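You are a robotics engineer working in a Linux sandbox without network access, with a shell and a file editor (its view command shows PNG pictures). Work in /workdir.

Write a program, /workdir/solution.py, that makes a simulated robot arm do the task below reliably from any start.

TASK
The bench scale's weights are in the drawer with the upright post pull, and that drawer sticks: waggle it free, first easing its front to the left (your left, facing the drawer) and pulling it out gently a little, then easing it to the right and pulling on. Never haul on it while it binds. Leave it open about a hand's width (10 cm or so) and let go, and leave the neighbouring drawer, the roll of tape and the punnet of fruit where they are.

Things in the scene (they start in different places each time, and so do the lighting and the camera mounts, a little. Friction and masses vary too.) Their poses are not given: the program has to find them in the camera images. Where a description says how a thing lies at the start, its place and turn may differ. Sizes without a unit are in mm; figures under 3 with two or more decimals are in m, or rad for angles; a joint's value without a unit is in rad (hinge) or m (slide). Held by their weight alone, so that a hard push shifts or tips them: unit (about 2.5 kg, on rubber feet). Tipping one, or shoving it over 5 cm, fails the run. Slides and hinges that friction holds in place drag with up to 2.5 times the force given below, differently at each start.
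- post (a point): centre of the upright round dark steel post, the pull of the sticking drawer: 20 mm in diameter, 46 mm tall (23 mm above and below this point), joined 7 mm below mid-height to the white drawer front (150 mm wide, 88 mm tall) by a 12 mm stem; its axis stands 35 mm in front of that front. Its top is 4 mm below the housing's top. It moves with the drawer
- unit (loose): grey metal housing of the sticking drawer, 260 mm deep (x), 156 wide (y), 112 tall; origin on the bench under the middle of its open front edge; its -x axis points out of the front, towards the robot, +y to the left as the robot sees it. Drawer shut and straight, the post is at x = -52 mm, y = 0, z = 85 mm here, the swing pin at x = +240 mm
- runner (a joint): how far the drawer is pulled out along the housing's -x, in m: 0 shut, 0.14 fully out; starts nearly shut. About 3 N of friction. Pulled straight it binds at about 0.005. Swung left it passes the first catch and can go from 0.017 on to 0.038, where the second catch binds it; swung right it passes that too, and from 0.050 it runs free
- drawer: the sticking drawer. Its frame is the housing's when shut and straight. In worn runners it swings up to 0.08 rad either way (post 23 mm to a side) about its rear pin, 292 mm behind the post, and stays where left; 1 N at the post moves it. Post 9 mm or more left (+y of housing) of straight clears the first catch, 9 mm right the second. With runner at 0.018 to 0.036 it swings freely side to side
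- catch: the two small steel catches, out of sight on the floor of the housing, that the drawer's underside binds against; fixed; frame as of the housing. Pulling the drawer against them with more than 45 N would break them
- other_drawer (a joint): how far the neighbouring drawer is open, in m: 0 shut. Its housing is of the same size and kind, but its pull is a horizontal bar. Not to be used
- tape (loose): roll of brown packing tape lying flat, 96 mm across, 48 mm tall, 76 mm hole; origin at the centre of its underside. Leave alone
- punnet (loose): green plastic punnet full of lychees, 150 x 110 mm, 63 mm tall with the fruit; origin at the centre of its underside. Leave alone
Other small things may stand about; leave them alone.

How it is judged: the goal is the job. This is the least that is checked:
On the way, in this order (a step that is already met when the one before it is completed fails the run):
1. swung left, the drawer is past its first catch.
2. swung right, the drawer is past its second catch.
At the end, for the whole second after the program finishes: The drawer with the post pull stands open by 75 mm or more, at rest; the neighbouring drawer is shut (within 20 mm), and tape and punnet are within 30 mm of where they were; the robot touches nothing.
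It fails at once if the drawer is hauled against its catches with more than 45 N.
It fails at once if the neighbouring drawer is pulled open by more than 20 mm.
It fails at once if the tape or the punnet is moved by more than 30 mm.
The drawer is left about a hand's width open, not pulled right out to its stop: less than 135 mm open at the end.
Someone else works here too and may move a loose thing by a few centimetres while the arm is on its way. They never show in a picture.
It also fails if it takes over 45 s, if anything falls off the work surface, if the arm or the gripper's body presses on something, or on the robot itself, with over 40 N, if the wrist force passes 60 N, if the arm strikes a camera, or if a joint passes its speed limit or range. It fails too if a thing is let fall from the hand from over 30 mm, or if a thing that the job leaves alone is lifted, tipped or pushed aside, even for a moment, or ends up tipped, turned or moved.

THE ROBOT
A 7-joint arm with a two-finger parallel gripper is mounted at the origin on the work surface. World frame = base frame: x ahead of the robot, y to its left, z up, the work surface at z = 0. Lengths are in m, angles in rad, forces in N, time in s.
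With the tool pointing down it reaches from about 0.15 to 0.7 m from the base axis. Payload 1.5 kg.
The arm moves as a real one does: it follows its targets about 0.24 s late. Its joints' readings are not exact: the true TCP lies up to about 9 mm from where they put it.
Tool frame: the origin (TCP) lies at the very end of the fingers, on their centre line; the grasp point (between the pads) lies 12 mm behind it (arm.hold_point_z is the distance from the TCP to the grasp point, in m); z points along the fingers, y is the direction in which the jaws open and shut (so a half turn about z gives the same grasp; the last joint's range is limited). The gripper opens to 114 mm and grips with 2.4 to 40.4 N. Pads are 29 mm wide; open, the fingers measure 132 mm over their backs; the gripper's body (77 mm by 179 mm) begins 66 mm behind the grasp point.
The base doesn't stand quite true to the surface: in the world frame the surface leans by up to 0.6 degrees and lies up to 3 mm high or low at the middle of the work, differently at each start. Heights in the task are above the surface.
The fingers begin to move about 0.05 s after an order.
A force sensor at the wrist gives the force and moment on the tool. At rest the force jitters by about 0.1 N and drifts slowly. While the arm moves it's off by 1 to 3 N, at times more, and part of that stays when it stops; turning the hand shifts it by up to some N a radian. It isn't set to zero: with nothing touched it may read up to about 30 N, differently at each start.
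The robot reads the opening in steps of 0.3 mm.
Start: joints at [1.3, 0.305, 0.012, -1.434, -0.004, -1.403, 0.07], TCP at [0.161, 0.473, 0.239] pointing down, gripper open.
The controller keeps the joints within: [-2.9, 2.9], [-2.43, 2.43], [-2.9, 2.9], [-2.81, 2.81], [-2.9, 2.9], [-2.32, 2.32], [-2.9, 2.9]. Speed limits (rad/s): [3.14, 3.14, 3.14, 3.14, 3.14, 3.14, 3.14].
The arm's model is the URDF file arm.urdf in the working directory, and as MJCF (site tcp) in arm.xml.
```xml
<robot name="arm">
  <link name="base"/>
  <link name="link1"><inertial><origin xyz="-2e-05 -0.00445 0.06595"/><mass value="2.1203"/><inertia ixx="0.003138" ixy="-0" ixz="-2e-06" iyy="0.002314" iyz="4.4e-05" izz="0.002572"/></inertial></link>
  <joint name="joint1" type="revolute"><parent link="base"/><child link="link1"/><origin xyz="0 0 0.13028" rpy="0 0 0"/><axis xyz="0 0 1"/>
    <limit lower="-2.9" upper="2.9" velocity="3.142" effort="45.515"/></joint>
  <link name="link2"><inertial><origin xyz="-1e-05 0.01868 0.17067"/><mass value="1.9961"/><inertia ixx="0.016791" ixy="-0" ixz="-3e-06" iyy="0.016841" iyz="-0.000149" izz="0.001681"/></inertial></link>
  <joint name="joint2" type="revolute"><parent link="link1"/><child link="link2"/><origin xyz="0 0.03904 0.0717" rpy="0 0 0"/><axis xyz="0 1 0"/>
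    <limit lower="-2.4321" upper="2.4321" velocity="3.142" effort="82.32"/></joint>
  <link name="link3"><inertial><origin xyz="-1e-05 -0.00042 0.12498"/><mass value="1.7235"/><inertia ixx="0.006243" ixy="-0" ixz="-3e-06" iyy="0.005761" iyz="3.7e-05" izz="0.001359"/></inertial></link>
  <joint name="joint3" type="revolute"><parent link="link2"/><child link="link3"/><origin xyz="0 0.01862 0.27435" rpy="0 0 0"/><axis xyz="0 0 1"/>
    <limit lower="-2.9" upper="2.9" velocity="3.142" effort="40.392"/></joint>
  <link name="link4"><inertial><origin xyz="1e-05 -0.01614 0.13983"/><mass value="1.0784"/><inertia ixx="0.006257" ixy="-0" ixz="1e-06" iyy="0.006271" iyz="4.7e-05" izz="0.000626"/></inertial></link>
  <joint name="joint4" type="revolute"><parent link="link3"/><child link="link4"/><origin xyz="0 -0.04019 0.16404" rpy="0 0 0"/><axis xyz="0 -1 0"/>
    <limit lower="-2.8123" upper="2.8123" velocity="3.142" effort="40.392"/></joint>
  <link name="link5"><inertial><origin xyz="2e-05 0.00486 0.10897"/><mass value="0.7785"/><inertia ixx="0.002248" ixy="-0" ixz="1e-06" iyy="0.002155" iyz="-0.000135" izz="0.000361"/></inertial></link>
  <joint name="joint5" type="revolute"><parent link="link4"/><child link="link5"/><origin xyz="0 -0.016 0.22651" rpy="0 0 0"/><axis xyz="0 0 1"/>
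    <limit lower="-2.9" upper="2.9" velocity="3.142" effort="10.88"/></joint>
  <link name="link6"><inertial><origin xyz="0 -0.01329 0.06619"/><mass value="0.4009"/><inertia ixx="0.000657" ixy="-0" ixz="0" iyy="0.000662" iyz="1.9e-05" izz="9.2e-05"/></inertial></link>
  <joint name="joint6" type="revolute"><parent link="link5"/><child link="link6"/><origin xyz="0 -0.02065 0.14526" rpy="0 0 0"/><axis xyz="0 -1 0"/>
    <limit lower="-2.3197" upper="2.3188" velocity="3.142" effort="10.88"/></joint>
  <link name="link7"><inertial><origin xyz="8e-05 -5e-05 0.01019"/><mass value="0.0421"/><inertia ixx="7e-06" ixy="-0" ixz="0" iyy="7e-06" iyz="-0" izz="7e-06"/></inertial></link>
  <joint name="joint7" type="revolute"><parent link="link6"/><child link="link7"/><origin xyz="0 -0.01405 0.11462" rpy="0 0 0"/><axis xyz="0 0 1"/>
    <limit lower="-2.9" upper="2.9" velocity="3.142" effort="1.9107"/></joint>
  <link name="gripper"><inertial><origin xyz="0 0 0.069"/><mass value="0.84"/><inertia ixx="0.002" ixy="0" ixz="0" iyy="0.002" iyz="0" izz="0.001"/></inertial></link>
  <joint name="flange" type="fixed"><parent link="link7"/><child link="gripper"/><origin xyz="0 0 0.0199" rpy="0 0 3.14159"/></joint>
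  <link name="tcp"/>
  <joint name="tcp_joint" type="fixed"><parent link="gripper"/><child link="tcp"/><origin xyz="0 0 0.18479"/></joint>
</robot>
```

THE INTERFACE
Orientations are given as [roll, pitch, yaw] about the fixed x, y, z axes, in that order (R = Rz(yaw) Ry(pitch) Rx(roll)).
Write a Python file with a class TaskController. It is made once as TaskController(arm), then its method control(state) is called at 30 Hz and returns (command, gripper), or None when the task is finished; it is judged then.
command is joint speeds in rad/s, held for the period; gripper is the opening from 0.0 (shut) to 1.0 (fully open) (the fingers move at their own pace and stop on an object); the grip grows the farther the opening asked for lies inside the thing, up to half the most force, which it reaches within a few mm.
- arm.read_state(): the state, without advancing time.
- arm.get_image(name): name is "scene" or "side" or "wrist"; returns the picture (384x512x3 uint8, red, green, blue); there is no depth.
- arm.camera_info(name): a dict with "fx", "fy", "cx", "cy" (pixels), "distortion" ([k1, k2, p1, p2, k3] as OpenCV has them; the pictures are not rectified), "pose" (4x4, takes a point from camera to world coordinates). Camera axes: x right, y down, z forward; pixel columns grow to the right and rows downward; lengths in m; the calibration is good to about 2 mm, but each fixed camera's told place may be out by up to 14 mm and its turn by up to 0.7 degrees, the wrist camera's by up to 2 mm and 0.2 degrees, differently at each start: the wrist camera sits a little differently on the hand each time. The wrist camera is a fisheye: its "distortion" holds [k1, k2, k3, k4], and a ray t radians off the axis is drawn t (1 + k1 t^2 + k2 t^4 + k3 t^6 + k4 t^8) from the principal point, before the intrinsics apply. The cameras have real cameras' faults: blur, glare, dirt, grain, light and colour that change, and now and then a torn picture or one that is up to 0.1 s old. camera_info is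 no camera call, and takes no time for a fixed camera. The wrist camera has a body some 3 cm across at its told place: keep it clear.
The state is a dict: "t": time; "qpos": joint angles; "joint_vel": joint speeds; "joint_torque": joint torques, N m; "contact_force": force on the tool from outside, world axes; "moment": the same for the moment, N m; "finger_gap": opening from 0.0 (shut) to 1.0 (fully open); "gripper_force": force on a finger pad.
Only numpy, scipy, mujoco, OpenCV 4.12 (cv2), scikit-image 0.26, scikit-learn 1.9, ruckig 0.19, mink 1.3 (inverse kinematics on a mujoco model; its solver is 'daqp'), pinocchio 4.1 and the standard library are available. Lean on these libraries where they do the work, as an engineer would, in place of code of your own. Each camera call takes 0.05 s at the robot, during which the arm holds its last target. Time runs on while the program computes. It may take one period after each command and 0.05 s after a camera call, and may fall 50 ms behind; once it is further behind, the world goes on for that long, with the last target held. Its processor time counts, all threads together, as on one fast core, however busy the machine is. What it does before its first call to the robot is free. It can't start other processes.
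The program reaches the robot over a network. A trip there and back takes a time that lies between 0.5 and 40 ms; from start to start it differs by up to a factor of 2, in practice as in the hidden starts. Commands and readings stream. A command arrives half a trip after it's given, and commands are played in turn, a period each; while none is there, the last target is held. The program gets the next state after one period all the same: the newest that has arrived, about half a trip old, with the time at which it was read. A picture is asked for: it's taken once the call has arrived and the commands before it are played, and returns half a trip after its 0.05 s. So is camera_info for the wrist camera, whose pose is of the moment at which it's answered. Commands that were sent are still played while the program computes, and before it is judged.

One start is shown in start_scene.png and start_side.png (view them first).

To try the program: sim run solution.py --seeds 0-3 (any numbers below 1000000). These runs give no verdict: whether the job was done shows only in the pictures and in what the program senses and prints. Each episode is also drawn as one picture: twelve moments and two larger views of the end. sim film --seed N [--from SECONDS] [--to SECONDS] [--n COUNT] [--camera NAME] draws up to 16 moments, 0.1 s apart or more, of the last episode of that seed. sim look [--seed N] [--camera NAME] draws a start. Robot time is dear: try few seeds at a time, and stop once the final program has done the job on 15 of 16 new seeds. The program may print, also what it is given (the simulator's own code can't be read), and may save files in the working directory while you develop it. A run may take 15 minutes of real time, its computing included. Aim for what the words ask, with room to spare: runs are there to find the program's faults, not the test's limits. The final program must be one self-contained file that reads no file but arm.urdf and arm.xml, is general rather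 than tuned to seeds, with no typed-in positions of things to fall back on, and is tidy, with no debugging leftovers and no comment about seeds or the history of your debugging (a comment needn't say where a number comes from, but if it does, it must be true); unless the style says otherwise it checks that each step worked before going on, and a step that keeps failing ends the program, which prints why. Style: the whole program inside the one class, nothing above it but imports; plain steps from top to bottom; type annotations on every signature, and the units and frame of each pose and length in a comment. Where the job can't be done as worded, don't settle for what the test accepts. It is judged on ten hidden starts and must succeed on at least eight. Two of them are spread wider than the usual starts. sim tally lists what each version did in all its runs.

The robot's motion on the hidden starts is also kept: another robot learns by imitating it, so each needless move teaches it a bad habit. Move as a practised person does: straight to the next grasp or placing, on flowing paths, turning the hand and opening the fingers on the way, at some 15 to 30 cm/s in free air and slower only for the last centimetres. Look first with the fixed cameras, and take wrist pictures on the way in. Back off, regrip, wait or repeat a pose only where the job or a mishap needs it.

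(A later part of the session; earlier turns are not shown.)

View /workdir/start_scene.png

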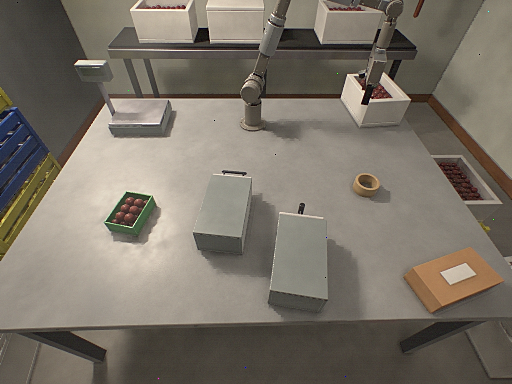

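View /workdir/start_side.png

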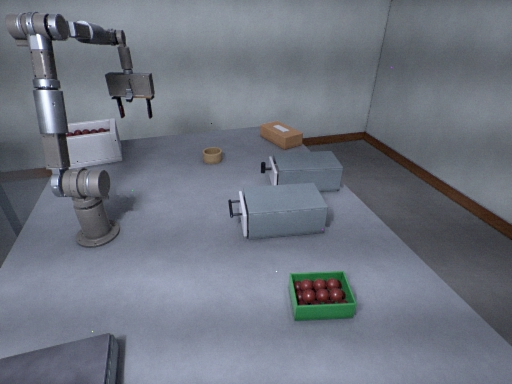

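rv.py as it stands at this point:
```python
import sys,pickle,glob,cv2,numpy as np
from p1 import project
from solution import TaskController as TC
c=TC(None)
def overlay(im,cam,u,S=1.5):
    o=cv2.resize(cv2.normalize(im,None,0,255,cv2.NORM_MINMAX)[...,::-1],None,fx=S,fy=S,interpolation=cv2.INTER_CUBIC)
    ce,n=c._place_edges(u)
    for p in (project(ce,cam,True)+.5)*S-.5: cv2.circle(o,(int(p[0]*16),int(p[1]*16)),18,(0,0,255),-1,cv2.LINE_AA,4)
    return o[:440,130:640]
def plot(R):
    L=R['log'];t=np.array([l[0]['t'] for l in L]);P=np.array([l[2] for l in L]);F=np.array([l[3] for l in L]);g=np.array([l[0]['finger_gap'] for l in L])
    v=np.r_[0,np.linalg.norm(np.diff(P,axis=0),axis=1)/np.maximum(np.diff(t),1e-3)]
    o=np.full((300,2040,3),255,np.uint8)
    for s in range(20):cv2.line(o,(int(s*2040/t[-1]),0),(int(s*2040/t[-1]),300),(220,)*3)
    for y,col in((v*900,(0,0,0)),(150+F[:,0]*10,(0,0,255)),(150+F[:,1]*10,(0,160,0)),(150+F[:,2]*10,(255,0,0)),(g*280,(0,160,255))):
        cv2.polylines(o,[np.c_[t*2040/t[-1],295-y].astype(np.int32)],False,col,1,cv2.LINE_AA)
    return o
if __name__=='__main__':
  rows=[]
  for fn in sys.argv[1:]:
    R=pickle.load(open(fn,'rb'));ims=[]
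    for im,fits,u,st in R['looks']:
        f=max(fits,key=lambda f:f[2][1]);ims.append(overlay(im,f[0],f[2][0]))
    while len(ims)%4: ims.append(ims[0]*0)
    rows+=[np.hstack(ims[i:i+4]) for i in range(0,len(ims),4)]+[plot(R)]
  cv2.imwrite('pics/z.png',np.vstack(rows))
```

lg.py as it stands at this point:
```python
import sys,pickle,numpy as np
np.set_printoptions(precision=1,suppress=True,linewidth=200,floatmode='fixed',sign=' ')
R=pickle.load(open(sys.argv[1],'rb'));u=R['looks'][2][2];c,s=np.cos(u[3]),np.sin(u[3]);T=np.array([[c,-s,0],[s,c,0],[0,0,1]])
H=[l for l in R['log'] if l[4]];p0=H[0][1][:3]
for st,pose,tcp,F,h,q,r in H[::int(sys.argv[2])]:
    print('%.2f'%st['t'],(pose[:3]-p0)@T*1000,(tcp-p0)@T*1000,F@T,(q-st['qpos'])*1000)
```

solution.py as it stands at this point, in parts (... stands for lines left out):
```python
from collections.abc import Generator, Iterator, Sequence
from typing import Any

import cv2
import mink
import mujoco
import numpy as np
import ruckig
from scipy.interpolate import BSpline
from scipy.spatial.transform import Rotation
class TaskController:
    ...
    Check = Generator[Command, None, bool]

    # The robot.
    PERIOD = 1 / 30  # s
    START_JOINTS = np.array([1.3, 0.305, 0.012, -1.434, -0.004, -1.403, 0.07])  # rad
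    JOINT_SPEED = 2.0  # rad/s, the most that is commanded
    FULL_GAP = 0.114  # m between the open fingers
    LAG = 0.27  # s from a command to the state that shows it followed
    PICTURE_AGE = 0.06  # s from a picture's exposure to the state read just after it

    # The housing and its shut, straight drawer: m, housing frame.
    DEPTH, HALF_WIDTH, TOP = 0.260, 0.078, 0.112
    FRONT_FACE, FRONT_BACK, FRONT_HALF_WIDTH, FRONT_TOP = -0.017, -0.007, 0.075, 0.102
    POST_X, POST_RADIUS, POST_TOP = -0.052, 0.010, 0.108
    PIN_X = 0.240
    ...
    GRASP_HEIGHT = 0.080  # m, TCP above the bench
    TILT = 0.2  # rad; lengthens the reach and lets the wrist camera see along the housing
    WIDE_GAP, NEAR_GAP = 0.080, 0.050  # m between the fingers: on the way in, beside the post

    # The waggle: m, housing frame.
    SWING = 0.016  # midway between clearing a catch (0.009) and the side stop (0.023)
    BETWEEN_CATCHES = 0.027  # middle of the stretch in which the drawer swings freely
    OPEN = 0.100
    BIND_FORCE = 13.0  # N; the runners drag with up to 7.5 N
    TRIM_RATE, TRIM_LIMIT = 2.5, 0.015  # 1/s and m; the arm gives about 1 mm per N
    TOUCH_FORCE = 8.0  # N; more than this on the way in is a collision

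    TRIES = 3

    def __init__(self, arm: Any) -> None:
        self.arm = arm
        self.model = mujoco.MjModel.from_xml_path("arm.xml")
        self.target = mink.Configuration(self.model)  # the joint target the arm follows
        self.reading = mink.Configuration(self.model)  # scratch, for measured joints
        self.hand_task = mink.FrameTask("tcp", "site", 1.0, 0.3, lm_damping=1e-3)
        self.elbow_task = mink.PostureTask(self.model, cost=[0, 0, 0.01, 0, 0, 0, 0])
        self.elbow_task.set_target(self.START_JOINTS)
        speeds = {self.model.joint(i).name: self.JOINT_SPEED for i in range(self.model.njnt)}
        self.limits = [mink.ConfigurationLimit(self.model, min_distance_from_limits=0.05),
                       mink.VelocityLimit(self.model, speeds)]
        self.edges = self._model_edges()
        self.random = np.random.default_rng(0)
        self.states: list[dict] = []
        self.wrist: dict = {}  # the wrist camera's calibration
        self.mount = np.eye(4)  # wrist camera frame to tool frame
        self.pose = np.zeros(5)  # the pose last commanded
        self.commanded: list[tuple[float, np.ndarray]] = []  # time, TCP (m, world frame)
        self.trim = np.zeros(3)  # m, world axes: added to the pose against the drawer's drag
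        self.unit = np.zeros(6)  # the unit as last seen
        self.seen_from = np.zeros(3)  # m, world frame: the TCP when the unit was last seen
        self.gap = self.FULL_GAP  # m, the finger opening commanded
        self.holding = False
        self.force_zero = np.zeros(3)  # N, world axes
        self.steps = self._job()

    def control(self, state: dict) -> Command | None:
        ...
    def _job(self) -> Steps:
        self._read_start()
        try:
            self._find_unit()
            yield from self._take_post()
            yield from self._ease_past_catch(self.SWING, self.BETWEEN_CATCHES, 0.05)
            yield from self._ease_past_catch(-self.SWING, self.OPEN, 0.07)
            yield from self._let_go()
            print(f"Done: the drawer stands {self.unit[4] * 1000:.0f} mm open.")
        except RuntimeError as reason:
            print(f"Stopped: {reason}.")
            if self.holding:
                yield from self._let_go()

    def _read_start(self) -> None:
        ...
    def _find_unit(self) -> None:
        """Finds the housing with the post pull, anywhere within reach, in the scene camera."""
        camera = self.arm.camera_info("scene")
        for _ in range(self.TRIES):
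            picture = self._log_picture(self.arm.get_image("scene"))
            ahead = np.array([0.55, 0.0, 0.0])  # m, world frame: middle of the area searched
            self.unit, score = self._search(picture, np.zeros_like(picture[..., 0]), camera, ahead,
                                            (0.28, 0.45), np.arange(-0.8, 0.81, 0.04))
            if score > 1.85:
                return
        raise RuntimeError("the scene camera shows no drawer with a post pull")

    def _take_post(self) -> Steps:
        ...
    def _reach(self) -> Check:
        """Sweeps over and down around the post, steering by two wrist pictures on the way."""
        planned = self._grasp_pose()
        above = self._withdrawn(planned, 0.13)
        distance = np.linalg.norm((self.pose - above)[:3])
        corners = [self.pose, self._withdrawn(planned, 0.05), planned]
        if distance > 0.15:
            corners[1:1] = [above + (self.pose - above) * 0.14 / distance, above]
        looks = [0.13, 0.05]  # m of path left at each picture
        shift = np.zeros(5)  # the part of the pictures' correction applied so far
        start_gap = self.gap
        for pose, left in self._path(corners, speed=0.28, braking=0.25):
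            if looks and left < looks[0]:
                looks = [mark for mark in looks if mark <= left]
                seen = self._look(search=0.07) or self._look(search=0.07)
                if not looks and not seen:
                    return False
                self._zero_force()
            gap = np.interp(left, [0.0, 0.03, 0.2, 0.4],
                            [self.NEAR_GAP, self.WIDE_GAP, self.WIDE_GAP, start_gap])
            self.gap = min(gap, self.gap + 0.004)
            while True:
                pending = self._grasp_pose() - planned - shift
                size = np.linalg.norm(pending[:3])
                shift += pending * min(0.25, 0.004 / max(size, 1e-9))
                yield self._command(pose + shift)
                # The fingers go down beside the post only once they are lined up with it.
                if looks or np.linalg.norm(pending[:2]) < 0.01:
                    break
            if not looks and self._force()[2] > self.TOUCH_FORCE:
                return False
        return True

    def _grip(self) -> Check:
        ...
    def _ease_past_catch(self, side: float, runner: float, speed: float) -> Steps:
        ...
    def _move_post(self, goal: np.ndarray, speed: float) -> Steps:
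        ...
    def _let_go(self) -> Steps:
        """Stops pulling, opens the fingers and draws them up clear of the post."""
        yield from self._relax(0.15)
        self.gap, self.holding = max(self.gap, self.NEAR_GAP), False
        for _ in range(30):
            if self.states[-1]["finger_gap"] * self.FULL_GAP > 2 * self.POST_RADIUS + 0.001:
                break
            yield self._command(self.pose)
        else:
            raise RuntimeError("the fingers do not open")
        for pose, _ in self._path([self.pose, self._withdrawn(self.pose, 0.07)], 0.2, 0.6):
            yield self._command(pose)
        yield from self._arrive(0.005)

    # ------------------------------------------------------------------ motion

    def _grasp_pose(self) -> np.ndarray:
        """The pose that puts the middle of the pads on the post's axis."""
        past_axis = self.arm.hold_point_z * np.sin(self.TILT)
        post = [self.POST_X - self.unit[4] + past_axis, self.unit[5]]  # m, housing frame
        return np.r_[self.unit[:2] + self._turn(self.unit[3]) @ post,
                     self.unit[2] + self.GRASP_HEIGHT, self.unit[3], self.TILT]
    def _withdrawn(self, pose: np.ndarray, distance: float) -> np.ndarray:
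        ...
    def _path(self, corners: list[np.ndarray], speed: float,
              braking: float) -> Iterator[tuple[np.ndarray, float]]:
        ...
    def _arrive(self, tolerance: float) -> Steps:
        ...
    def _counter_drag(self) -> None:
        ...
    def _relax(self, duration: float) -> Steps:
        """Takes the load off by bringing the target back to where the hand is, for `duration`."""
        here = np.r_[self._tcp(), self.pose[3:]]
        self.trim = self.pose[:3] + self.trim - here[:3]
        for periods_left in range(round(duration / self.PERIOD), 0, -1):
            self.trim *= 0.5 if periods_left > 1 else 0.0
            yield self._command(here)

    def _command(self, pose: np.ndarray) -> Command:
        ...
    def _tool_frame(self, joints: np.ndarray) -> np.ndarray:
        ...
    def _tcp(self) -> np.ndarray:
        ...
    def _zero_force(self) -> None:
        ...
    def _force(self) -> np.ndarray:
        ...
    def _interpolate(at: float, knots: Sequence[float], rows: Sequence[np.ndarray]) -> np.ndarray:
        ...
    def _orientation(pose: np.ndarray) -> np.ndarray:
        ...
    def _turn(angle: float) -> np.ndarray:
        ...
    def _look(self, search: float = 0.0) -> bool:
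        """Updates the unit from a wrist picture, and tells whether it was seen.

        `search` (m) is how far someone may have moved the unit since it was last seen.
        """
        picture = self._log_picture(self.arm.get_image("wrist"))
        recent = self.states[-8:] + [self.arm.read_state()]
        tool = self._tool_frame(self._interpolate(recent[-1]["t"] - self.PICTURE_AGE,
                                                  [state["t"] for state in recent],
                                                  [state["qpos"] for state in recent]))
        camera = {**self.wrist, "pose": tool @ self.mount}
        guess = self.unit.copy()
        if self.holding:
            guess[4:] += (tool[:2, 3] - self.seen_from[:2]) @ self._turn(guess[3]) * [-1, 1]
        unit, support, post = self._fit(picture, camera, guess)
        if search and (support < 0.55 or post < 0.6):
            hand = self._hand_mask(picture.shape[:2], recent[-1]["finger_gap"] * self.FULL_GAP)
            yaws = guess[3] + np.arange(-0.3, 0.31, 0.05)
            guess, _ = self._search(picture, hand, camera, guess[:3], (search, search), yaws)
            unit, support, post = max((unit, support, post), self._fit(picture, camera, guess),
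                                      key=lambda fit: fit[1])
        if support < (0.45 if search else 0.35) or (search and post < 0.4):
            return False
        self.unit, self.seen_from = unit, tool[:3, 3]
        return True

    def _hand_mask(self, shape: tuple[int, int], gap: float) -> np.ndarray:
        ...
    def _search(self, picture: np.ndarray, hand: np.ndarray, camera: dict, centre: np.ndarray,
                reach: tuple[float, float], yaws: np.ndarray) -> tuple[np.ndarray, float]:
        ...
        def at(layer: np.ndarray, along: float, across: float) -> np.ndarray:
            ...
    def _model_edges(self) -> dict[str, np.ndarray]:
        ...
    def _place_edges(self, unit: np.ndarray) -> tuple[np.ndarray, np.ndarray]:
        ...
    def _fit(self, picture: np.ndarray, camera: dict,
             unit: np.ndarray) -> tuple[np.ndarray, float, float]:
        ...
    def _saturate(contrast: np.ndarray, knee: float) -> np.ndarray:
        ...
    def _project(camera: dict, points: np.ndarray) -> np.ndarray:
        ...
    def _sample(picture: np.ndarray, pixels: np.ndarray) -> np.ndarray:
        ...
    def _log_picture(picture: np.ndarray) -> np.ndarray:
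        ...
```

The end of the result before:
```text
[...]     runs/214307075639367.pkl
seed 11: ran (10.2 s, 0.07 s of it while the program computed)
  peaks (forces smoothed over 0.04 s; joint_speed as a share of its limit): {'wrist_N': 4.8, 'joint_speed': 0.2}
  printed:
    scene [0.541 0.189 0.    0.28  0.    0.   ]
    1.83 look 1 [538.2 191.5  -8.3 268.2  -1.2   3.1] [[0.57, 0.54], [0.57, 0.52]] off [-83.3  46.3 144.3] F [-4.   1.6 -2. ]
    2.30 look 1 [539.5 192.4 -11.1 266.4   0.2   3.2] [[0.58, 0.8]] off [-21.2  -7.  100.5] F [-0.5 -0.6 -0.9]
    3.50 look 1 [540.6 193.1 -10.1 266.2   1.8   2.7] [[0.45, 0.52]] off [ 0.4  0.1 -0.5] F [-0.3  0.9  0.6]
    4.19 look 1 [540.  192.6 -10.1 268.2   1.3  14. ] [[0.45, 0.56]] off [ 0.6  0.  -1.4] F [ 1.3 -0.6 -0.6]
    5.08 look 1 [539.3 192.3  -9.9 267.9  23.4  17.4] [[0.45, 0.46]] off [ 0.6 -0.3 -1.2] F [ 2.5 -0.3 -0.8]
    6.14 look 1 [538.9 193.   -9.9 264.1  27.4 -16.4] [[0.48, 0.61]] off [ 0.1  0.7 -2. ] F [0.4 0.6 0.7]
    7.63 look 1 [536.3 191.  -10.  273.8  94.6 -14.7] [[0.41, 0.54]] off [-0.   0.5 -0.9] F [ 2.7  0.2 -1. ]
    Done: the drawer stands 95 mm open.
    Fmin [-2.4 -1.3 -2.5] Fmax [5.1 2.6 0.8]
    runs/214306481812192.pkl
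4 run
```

```bash
cd /workdir; python rv.py runs/214306481812192.pkl runs/214307075639367.pkl; python lg.py runs/214306263779955.pkl 3
```

View /workdir/pics/z.png

```text
4.41 [ 0.0  0.0  0.0] [-0.1 -0.5  0.5] [ 0.1 -0.3  0.1] [ 1.2  0.8  0.3 -0.5 -1.2  1.0 -0.0]
4.58 [-0.0  1.7  0.0] [-0.1 -0.5  0.2] [-0.5  0.2  0.3] [ 6.0 -0.2  0.1 -1.5 -3.8  1.5 12.8]
4.67 [-0.0  6.1  0.0] [-0.2 -0.5  0.2] [-0.6  0.3  0.4] [ 18.4  -1.8  -0.1  -4.4 -11.8   3.2  45.7]
4.78 [-0.0 11.0  0.0] [-0.2 -0.5 -0.0] [-0.5  0.4  0.5] [ 30.9  -3.4  -0.0  -6.8 -18.6   4.1  77.8]
4.88 [-0.0 13.0  0.0] [-0.3  1.2 -0.4] [-0.8 -1.1  0.4] [ 30.5  -4.0   0.9  -6.2 -16.1   3.4  72.3]
4.97 [-0.0 13.1  0.0] [-0.5  6.9 -1.1] [-1.2 -0.0  1.7] [ 18.2  -3.8   0.4  -3.6 -10.8   2.7  42.5]
5.08 [-0.0 13.1  0.0] [-0.5 10.4 -1.5] [-1.7  0.3  1.9] [10.0 -3.7  0.5 -1.7 -6.0  1.8 19.6]
5.23 [-1.6 13.1  0.0] [-0.3 12.1 -1.4] [-1.7 -0.5  1.8] [ 5.1 -5.7  0.6 -4.8 -1.8  2.2  5.7]
5.33 [-5.6 13.1  0.0] [-0.1 13.3 -0.9] [-1.6 -0.6  1.2] [  2.3 -11.9   0.3 -15.2  -1.1   5.0  -1.3]
5.43 [-10.6  13.1   0.0] [ 0.1 13.7 -0.2] [ 0.4 -0.6  0.2] [  0.1 -18.5   0.3 -26.4   0.0   5.3  -3.7]
5.53 [-15.6  13.1   0.0] [  0.4  14.0   0.7] [ 2.6 -0.6 -0.9] [ -1.7 -23.5   0.2 -34.7   0.7  -0.3  -5.6]
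5.63 [-20.6  13.1   0.0] [-1.6 14.5  1.6] [ 6.9 -0.8 -3.3] [ -3.5 -27.8  -0.6 -43.0   1.5  -0.4  -8.4]
5.73 [-23.8  13.1   0.0] [-6.8 14.7  1.4] [ 6.3 -1.1 -3.2] [ -5.1 -27.3  -0.4 -41.6   2.2  -0.2  -9.9]
5.83 [-24.3  13.1   0.0] [-11.9  14.9   1.6] [ 5.7 -1.5 -2.7] [ -6.3 -20.7  -0.3 -32.0   2.6  -3.3 -10.7]
5.93 [-24.3  13.1   0.0] [-16.7  14.9   1.5] [ 5.6 -1.1 -3.1] [ -6.7 -14.3  -0.4 -22.7   2.3  -5.7 -10.6]
6.03 [-24.3  13.1   0.0] [-20.0  14.8   1.5] [ 5.8 -0.5 -2.7] [ -6.8 -10.3  -0.4 -16.8   1.6  -7.3 -10.4]
6.13 [-24.3  13.0   0.0] [-22.3  14.8   1.5] [ 5.5 -0.4 -2.6] [ -7.5  -7.3  -0.4 -12.4   1.4  -8.6 -10.7]
6.29 [-24.4  11.4   0.0] [-24.5  14.8   1.5] [ 5.4 -0.1 -2.4] [-13.1  -2.6  -0.2  -5.3   4.2 -10.9 -23.1]
6.39 [-24.4   6.9   0.0] [-25.2  14.8   1.5] [ 5.5 -0.1 -2.4] [-26.8   0.7  -0.2   0.2  12.4 -13.4 -56.6]
6.49 [-24.4   0.9   0.0] [-25.4  14.5   1.4] [ 5.5  0.6 -2.3] [-42.1   4.0  -1.0   6.0  20.2 -16.7 -92.9]
6.59 [-24.4  -5.1   0.0] [-26.0  11.2   1.2] [ 5.7  0.6 -2.4] [ -50.2    7.5   -1.3   12.1   25.8  -20.8 -114.2]
6.69 [-24.4 -11.1   0.0] [-27.0   6.5   1.4] [ 5.6  0.6 -2.4] [ -54.1   11.7   -1.5   17.8   28.0  -22.5 -124.4]
6.79 [-24.5 -16.3   0.0] [-26.9   1.0   2.2] [ 5.6  0.1 -2.8] [ -53.7   15.4   -1.8   20.4   27.2  -23.2 -123.0]
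6.89 [-24.5 -18.7   0.0] [-26.8  -4.7   2.3] [ 5.5  0.9 -3.2] [-44.6  15.3  -2.2  19.3  20.8 -21.2 -98.3]
6.99 [-24.5 -18.8   0.0] [-26.7 -10.1   2.2] [ 4.3  0.5 -2.5] [-31.1  13.3  -2.2  15.6  12.0 -17.4 -61.7]
7.09 [-24.5 -18.8   0.0] [-26.6 -14.0   2.0] [ 4.0  1.1 -2.5] [-21.7  11.2  -2.4  12.3   5.8 -13.2 -35.1]
7.19 [-24.5 -18.8   0.0] [-26.6 -17.3   1.6] [ 4.5  1.3 -2.3] [-14.5   8.6  -2.4   8.9   2.7  -8.7 -17.9]
7.35 [-26.3 -18.8   0.0] [-26.6 -20.9   0.8] [ 4.4  2.1 -1.6] [-5.7  1.4 -2.5 -0.0  0.4 -2.5  0.8]
7.45 [-31.2 -18.8   0.0] [-26.6 -22.2   0.5] [ 4.0  1.6 -1.6] [ -2.8  -8.4  -2.7 -13.7   0.4   2.4   4.9]
7.55 [-38.1 -18.8   0.0] [-26.6 -22.7   0.5] [ 4.6  2.1 -1.6] [ -2.0 -20.8  -2.7 -31.6   0.6   7.4   4.4]
7.65 [-45.1 -18.8   0.0] [-27.6 -22.9   0.0] [ 6.9  2.3 -2.2] [ -1.8 -32.4  -2.7 -45.8   1.2   8.6   3.6]
7.75 [-52.1 -18.8   0.0] [-32.1 -22.8  -0.2] [ 6.9  1.6 -2.2] [ -1.7 -38.5  -2.2 -53.2   2.2  10.3   2.8]
7.85 [-59.1 -18.7   0.0] [-37.8 -22.7  -0.2] [ 7.1  1.3 -2.1] [ -1.7 -42.1  -1.5 -57.7   3.2  10.8   2.4]
7.95 [-66.1 -18.7   0.0] [-44.4 -22.0  -0.1] [ 6.6  0.9 -1.7] [ -2.2 -44.3  -1.2 -60.2   3.4  11.0   0.8]
8.05 [-73.1 -18.7   0.0] [-51.4 -21.3  -0.0] [ 6.3  0.6 -1.4] [ -3.0 -45.5  -1.0 -61.2   3.8  10.5  -1.3]
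8.15 [-80.1 -18.7   0.0] [-58.8 -20.5   0.1] [ 6.2  0.8 -2.1] [ -4.1 -45.9  -0.8 -61.0   4.2   9.8  -3.5]
8.25 [-87.1 -18.7   0.0] [-66.4 -19.9   0.2] [ 6.8  0.4 -2.0] [ -5.3 -45.7  -0.6 -60.1   4.6   8.9  -5.6]
8.35 [-92.9 -18.6   0.0] [-74.0 -19.4   0.2] [ 6.9  0.4 -3.1] [ -5.8 -42.9  -0.4 -55.7   4.6   7.2  -6.6]
8.45 [-95.7 -18.6   0.0] [-81.5 -19.0   0.3] [ 6.3  1.0 -2.4] [ -4.7 -34.5  -0.2 -44.4   3.9   4.6  -5.2]
8.55 [-96.1 -18.6   0.0] [-88.1 -18.8   0.3] [ 5.8  0.7 -2.0] [ -2.4 -23.1   0.1 -29.6   2.7   1.9  -2.2]
8.65 [-96.1 -18.6   0.0] [-92.8 -18.7   0.2] [ 5.9  0.7 -1.7] [ -0.7 -15.1   0.3 -19.2   2.0   0.2   0.0]
8.82 [-93.8 -18.6   0.2] [-96.4 -18.5   0.2] [ 5.7  0.1 -1.8] [-0.1  5.0  0.4  7.2  0.8 -5.9  1.6]
```

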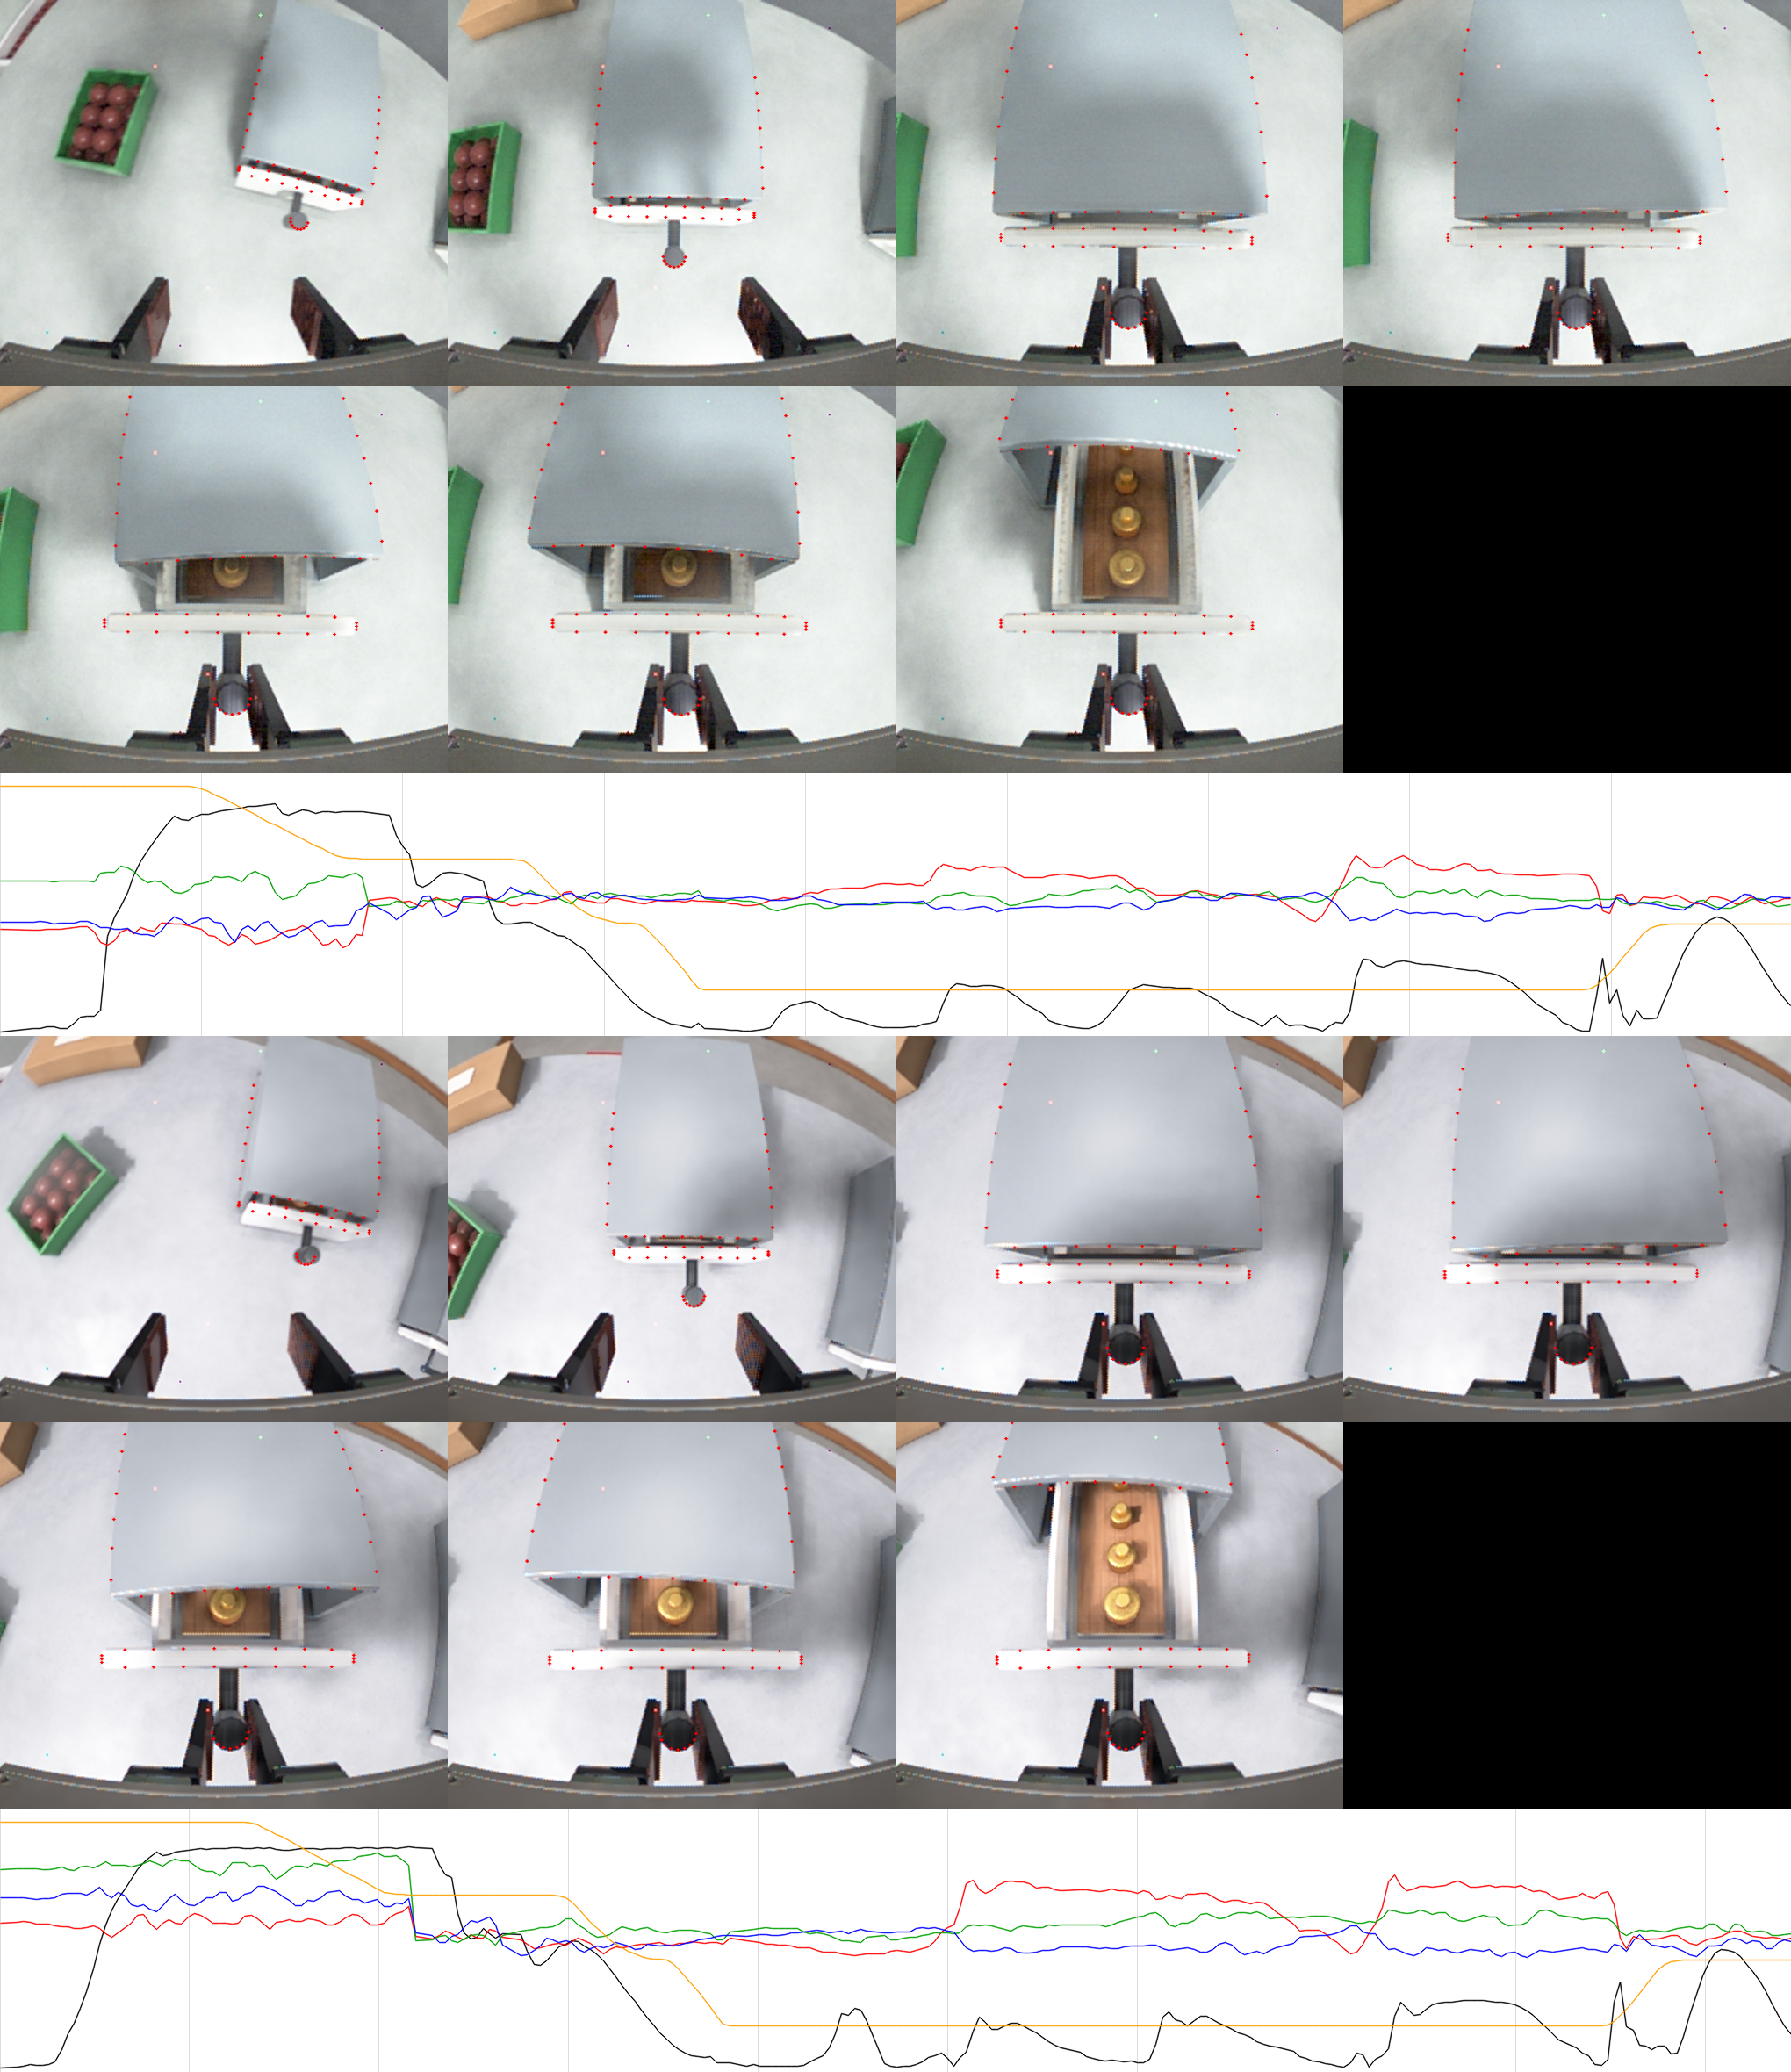

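```bash
cd /workdir; cat > df.py <<'E'
import glob,cv2,numpy as np,sys
rows=[]
for fn in sys.argv[1:]:
    im=cv2.imread(fn);t=lambda i:im[i//4*225:i//4*225+225,i%4*300:i%4*300+300].astype(int)
    r=np.hstack([np.clip(128+(t(i+1)-t(i))*3,0,255)[70:190,30:270] for i in range(4)]).astype(np.uint8).copy()
    cv2.putText(r,fn[10:],(0,12),0,.4,(0,0,255));rows.append(r)
if len(rows)%2: rows.append(rows[0]*0)
h=len(rows)//2
cv2.imwrite('pics/z.png',np.hstack([np.vstack(rows[:h]),np.vstack(rows[h:])]))
E
ls pics; python df.py $(for s in 0 1 2 3 4 5 6 7 8 9 10 11; do ls -t pics/film_*_$s.png | head -1; done)
```

View /workdir/pics/z.png

```text
film_22_0.png
film_22_1.png
film_22_2.png
film_22_3.png
film_22_4.png
film_22_5.png
film_25_0.png
film_25_1.png
film_25_2.png
film_33_10.png
film_33_3.png
film_33_4.png
film_33_5.png
film_33_6.png
film_33_7.png
film_33_8.png
film_33_9.png
film_37_10.png
film_37_11.png
film_37_6.png
film_37_7.png
look_1.png
look_2.png
m_scene.png
m_side.png
z.png
z2.png
```

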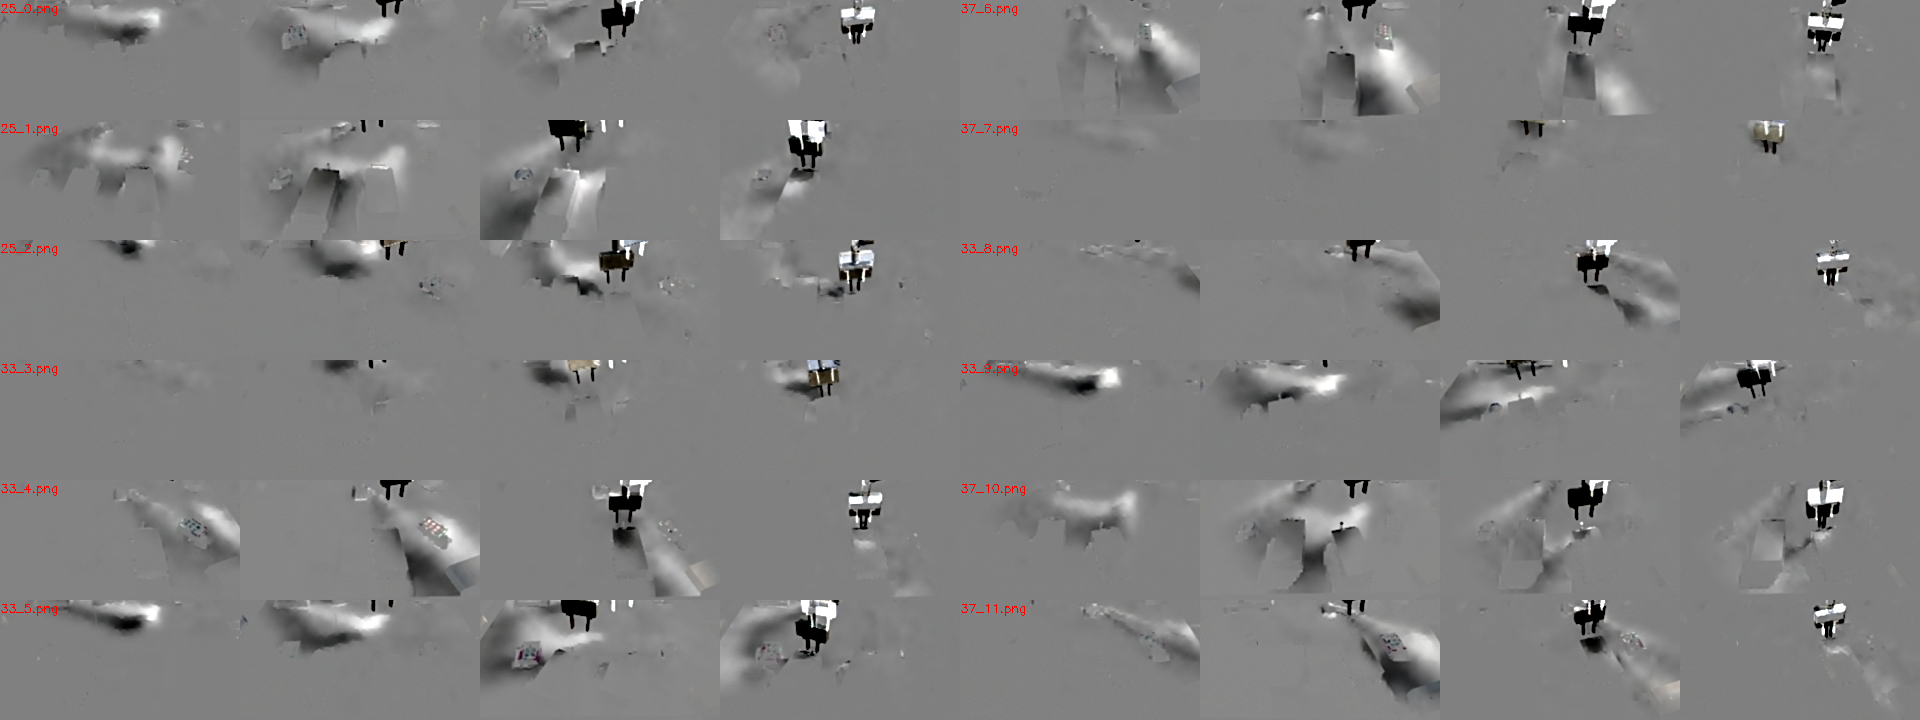

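```bash
cd /workdir; python - <<'E'
s=open('solution.py').read()
def rep(a,b):
    global s
    assert a in s,a
    s=s.replace(a,b)
rep('''            print(f"Done: the drawer stands {self.unit[4] * 1000:.0f} mm open.")
''','''            self._check_open()
''')
rep('''            if self.holding:
                yield from self._let_go()
''','''            if self.holding:
                with suppress(RuntimeError):
                    yield from self._let_go()
''')
rep("from typing import Any","from contextlib import suppress\nfrom typing import Any")
rep('''                return
        raise RuntimeError("the scene camera shows no drawer with a post pull")''','''                return
        # A fair match will do, since the wrist camera checks for the post before the grasp.
        if score < 1.5:
            raise RuntimeError("the scene camera shows no drawer with a post pull")''')
rep("seen = self._look(search=0.07) or self._look(search=0.07)","seen = self._look(search=0.09) or self._look(search=0.09)")
rep("looks = [0.13, 0.05]","looks = [0.13, 0.048]")
rep("yield from self._relax(0.15)","yield from self._relax(self.LAG)")
rep("self._withdrawn(self.pose, 0.07)], 0.2, 0.6)","self._withdrawn(self.pose, 0.07)], 0.2, 0.8)")
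rep('''        self.trim = self.pose[:3] + self.trim - here[:3]
        for periods_left in range(round(duration / self.PERIOD), 0, -1):
            self.trim *= 0.5 if periods_left > 1 else 0.0
''','''        self.trim = np.zeros(3)
        for _ in range(round(duration / self.PERIOD)):
''')
rep('''Takes the load off by bringing the target back to where the hand is, for `duration`.''','''Takes the load off: holds the target where the hand now is, for `duration` (s).''')
rep("LAG = 0.27 ","LAG = 0.29 ")
rep("TRIM_LIMIT = 2.5,","TRIM_LIMIT = 2.2,")
rep('''        yield from self._arrive(0.005)

''','''        yield from self._arrive(0.005)

    def _check_open(self) -> None:
        if not any(self._look() for _ in range(self.TRIES)):
            raise RuntimeError("lost sight of the drawer after letting go")
        if abs(self.unit[4] - self.OPEN) > 0.02:
            raise RuntimeError(f"the drawer was left {self.unit[4] * 1000:.0f} mm open")
        print(f"Done: the drawer stands {self.unit[4] * 1000:.0f} mm open.")

''')
rep('''            guess, _ = self._search(picture, hand, camera, guess[:3], (search, search), yaws)
            unit, support, post = max((unit, support, post), self._fit(picture, camera, guess),
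                                      key=lambda fit: fit[1])
        if support < (0.45 if search else 0.35) or (search and post < 0.4):''','''            guess, _ = self._search(picture, hand, camera, guess[:3], (search, search), yaws)
            for side in (0.0, self.SWING, -self.SWING):
                rival = self._fit(picture, camera, np.r_[guess[:5], side])
                unit, support, post = max((unit, support, post), rival, key=lambda fit: fit[1])
                if post >= 0.4:
                    break
        if support < 0.3 or (search and min(support, post) < 0.4):''')
open('solution.py','w').write(s)
E
cat > inj_tail.py <<'E'
Dbg=TaskController
class TaskController(Dbg):
    n=0;m=0
    def _find_unit(s):
        super()._find_unit()
        if MODE=='late' and s.n==0: s.unit[[0,1,3]]+=[.03,-.035,.1]
    def _look(s,search=0.):
        s.n+=1
        if MODE=='late' and s.n==1: return True
        r=super()._look(search)
        if s.n==2 and MODE in SH: s.unit[:2]+=s._turn(s.unit[3])@SH[MODE]
        return r
    def _move_post(s,goal,speed):
        s.m+=1
        if MODE=='bind' and s.m in(1,5): s.true=s.unit[5];s.unit[5]=goal[1];s.fake=True;return
        if getattr(s,'fake',0): s.unit[5]=s.true;s.fake=False
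        yield from super()._move_post(goal,speed)
SH=dict(knock=[.032,0],miss=[-.03,0],side=[0,.024])
E
i=12; for m in late knock miss side bind; do { cat solution.py dbg_tail.py; echo "MODE='$m'"; cat inj_tail.py; } > inj.py; echo "=== $m"; sim run inj.py --seeds $i | grep -v drawn; i=$((i+1)); done
```

```text
=== late
seed 12: ran (12.26 s)
  peaks (forces smoothed over 0.04 s; joint_speed as a share of its limit): {'wrist_N': 7.14, 'joint_speed': 0.25}
  printed:
    scene [ 0.553 -0.164  0.    -0.2    0.     0.   ]
    3.29 look 1 [ 538.2 -165.2   -1.8 -170.9    2.2   -1.9] [[0.19, 0.51], [0.78, 0.86]] off [ 22.1 -28.3  97.4] F [ 1.1 -1.4  0.2]
    4.88 look 1 [ 539.8 -165.8   -3.9 -172.9    2.3   -3.1] [[0.73, 0.79]] off [-1.6  0.   2.7] F [-0.1  1.6  0.4]
    5.61 look 1 [ 539.7 -166.8   -3.7 -170.9    2.5   14.2] [[0.75, 0.79]] off [-2.   0.1  0. ] F [-2.3 -0.3  1.7]
    6.84 look 1 [ 540.6 -167.2   -4.5 -170.2   28.2   20. ] [[0.73, 0.81]] off [-0.4 -0.3  4.1] F [ 5.8 -1.4 -2.6]
    7.97 look 1 [ 540.9 -165.4   -4.1 -172.9   31.1  -16.2] [[0.73, 0.81]] off [-0.6  0.   3.9] F [ 4.9 -0.3 -2.3]
    9.49 look 1 [ 541.8 -165.7   -5.1 -170.9   98.1  -18.3] [[0.76, 0.79]] off [-0.7  0.   3.6] F [ 5.6 -1.3 -1.8]
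    10.89 look 1 [ 540.3 -166.5   -4.4 -171.7   98.9  -16.7] [[0.75, 0.86]] off [-11.7   0.7  67. ] F [-0.1  0.4  0.2]
    Done: the drawer stands 99 mm open.
    Fmin [-2.3 -3.4 -3.6] Fmax [7.1 0.4 2. ]
    runs/214416525713353.pkl
1 run
=== knock
seed 13: ran (16.37 s)
  peaks (forces smoothed over 0.04 s; joint_speed as a share of its limit): {'wrist_N': 19.54, 'joint_speed': 0.24}
  printed:
    scene [ 0.62  -0.114  0.     0.4    0.     0.   ]
    2.83 look 1 [ 608.8 -112.1    0.4  394.3   -1.1    1.3] [[0.72, 0.67]] off [-62.4  60.3 132. ] F [-1.2 11.6  3.3]
    3.28 look 1 [ 612.8 -117.7   -6.2  397.5   -1.1    3. ] [[0.73, 0.85]] off [-18.6   1.8  97.5] F [ 0.3 -0.6  1.2]
    7.68 look 1 [ 616.4 -119.    -6.4  405.3   -0.7  -11.7] [[0.29, 0.48], [0.73, 0.84]] off [ 2.6 13.1 67.9] F [-0.2  0.8 -0.9]
    7.68 look 1 [ 616.6 -118.9   -6.7  403.5   -0.4  -11.9] [[0.72, 0.84]] off [ 2.4 13.2 69.6] F [-0.2  0.8 -0.9]
    8.13 look 1 [ 616.4 -118.9   -6.3  404.5   -0.4  -11.7] [[0.73, 0.83]] off [ 3.4 10.7 71.3] F [0.4 0.4 0.1]
    9.27 look 1 [ 616.4 -118.7   -5.5  403.9   -0.5  -12.4] [[0.73, 0.79]] off [-0.1  0.8 -0.2] F [-0.1 -0.1 -0.3]
    10.22 look 1 [ 616.4 -119.6   -5.8  408.5   -0.3   14.6] [[0.72, 0.77]] off [-0.   0.7 -1. ] F [ 0.7 -0.   0.8]
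    11.18 look 1 [ 616.  -119.3   -5.9  405.1   24.7   16.4] [[0.7, 0.75]] off [ 0.2  0.5 -0.2] F [ 3.   1.6 -0.8]
    12.18 look 1 [ 617.2 -118.2   -5.1  403.8   30.8  -16. ] [[0.75, 0.79]] off [-0.1  0.8 -1.1] F [-0.9  0.   1. ]
    13.61 look 1 [ 617.  -117.6   -4.1  396.1   97.3  -20.5] [[0.72, 0.82]] off [-0.3  1.1 -2.1] F [ 2.3  1.8 -1.1]
    15.00 look 1 [ 617.6 -117.3   -6.   401.7  101.7  -18.7] [[0.71, 0.81]] off [-8.3 -3.3 64.6] F [ 0.6 -0.2 -0.1]
    Done: the drawer stands 102 mm open.
    Fmin [-3.1 -1.  -1.5] Fmax [5.1 3.3 2.8]
    runs/214434760791466.pkl
1 run
=== miss
seed 14: ran (11.3 s, 0.07 s of it while the program computed)
  peaks (forces smoothed over 0.04 s; joint_speed as a share of its limit): {'wrist_N': 4.71, 'joint_speed': 0.23}
  printed:
    scene [ 0.58  -0.053  0.    -0.04   0.     0.   ]
    2.46 look 0 [579.9 -53.2   0.  -40.    0.    0. ] [[0.66, 0.31], [0.66, 0.38], [0.66, 0.34], [0.56, 0.33]] off [-530.2   51.2  -80. ] F [ 1.6  3.3 -1.9]
    2.46 look 1 [570.5 -59.2  -6.6 -59.8   2.1   5.7] [[0.7, 0.45], [0.7, 0.46]] off [-48.8  45.2 134.5] F [ 1.6  3.3 -1.9]
    3.04 look 1 [573.6 -60.2  -6.8 -72.7   1.5   3.5] [[0.4, 0.42], [0.78, 0.7]] off [-32.3   5.9  96.3] F [ 0.2 -1.2 -0.5]
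    4.40 look 1 [573.9 -61.6  -7.1 -66.7   2.2   4.3] [[0.7, 0.74]] off [0.9 0.3 1. ] F [0.9 0.1 0.3]
    5.03 look 1 [573.8 -62.1  -7.1 -63.2   2.3  13.8] [[0.69, 0.8]] off [1.1 0.4 0.4] F [ 0.7 -1.1 -0.3]
    5.92 look 1 [574.8 -61.9  -7.2 -68.2  25.2  16.5] [[0.69, 0.65]] off [0.8 0.3 0.3] F [ 3.  -1.  -0.7]
    7.02 look 1 [575.  -61.3  -7.2 -65.6  29.2 -14.3] [[0.69, 0.69]] off [1.  0.5 1.2] F [ 1.8  0.5 -0.5]
    8.54 look 1 [575.1 -60.9  -6.6 -65.1  97.3 -18.4] [[0.71, 0.63]] off [ 0.8  0.6 -0.1] F [ 3.3 -0.4 -0.8]
    9.94 look 1 [575.9 -61.2  -9.3 -67.5  99.9 -17.9] [[0.7, 0.78]] off [-10.6  -0.8  66.5] F [-0.6 -0.  -0.3]
    Done: the drawer stands 100 mm open.
    Fmin [-0.4 -1.9 -1.3] Fmax [5.2 1.4 1.3]
    runs/214450040861895.pkl
1 run
=== side
seed 15: ran (10.96 s, 0.12 s of it while the program computed)
  peaks (forces smoothed over 0.04 s; joint_speed as a share of its limit): {'wrist_N': 6.55, 'joint_speed': 0.21}
  printed:
    scene [ 0.644  0.234  0.    -0.32   0.     0.   ]
    1.89 look 0 [ 644.5  234.2    0.  -320.     0.     0. ] [[0.6, 0.09], [0.59, 0.07], [0.59, 0.08], [0.53, 0.57]] off [-597.3 -249.8  -80. ] F [-1.  -1.8  1.9]
    1.89 look 0 [ 644.5  234.2    0.  -320.     0.     0. ] [[0.63, 0.39], [0.63, 0.38], [0.62, 0.42], [0.63, 0.37]] off [-597.3 -249.8  -80. ] F [-1.  -1.8  1.9]
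    2.52 look 1 [ 637.1  231.2   -3.8 -267.9    0.1    5.1] [[0.41, 0.34], [0.59, 0.79]] off [-9.2 22.2 92.5] F [-0.6 -0.4  1. ]
    3.86 look 1 [ 639.4  233.8   -5.7 -310.9    1.1    2.7] [[0.71, 0.75]] off [-2.4 -1.1  2.3] F [-1.4 -0.1 -0.4]
    4.58 look 1 [ 639.1  233.4   -5.5 -306.6    0.2   14.2] [[0.71, 0.72]] off [-2.4 -1.2  0.8] F [-4.3  2.   2.7]
    5.61 look 1 [ 639.9  233.    -5.2 -311.5   25.9   15. ] [[0.67, 0.72]] off [-2.5 -1.1  1.6] F [ 3.8 -0.8 -1.7]
    6.71 look 1 [ 639.6  233.2   -5.9 -306.7   26.7  -13.2] [[0.65, 0.7]] off [-2.4 -1.2  1.8] F [-1.9  1.3  1.7]
    8.21 look 1 [ 639.9  231.9   -5.7 -307.7   98.7  -13.2] [[0.64, 0.71]] off [-2.2 -1.1  2.1] F [ 3.5 -1.  -0.1]
    9.60 look 1 [ 639.4  232.1   -6.6 -311.2  100.5  -14. ] [[0.63, 0.8]] off [-12.9   1.8  67.7] F [ 0.4 -0.3 -0.3]
    Done: the drawer stands 100 mm open.
    Fmin [-4.5 -1.8 -1.8] Fmax [6.1 2.3 3. ]
    runs/214465506518553.pkl
1 run
=== bind
seed 16: ran (11.35 s, 0.06 s of it while the program computed)
  peaks (forces smoothed over 0.04 s; joint_speed as a share of its limit): {'wrist_N': 11.7, 'joint_speed': 0.25}
  printed:
    scene [ 0.652 -0.267  0.    -0.28   0.     0.   ]
    3.20 look 0 [ 652.3 -266.7    0.  -280.     0.     0. ] [[0.61, 0.27], [0.63, 0.33], [0.59, 0.42], [0.63, 0.34]] off [-604.5  252.9  -80. ] F [-0.6  0.1  4.2]
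    3.20 look 1 [ 633.  -280.3   -1.4 -251.6    0.5    0.8] [[0.59, 0.43], [0.6, 0.45]] off [-37.7  70.6 128.8] F [-0.6  0.1  4.2]
    3.77 look 1 [ 636.3 -283.6   -1.6 -259.6    0.7   -0.5] [[0.71, 0.84]] off [-15.8  14.8  93.9] F [ 1.2 -0.7 -0.9]
    4.90 look 1 [ 637.3 -284.2   -2.8 -255.     1.    -0.5] [[0.71, 0.71]] off [-0.8 -0.   1.9] F [ 0.1 -0.1 -0.6]
    6.07 look 1 [ 634.6 -283.9   -2.6 -251.2   22.3    3.4] [[0.67, 0.67]] off [-1.4  0.2  0.1] F [ 5.3 -0.9 -0.9]
    6.97 look 1 [ 634.7 -283.5   -2.7 -251.8   26.9  -14.7] [[0.69, 0.68]] off [-0.6  0.   1.9] F [ 4.9 -0.6 -1.4]
    8.59 look 1 [ 635.  -283.5   -2.9 -253.9   97.6  -17.2] [[0.64, 0.68]] off [-0.8  0.1  0.7] F [ 5.2 -1.4 -0.6]
    9.98 look 1 [ 635.2 -283.2   -4.7 -254.    99.8  -17.1] [[0.71, 0.87]] off [-11.8   1.8  66.9] F [0.2 0.8 0.1]
    Done: the drawer stands 100 mm open.
    Fmin [-0.7 -3.9 -3.1] Fmax [10.9  0.2  1.2]
    runs/214480717457307.pkl
1 run
```

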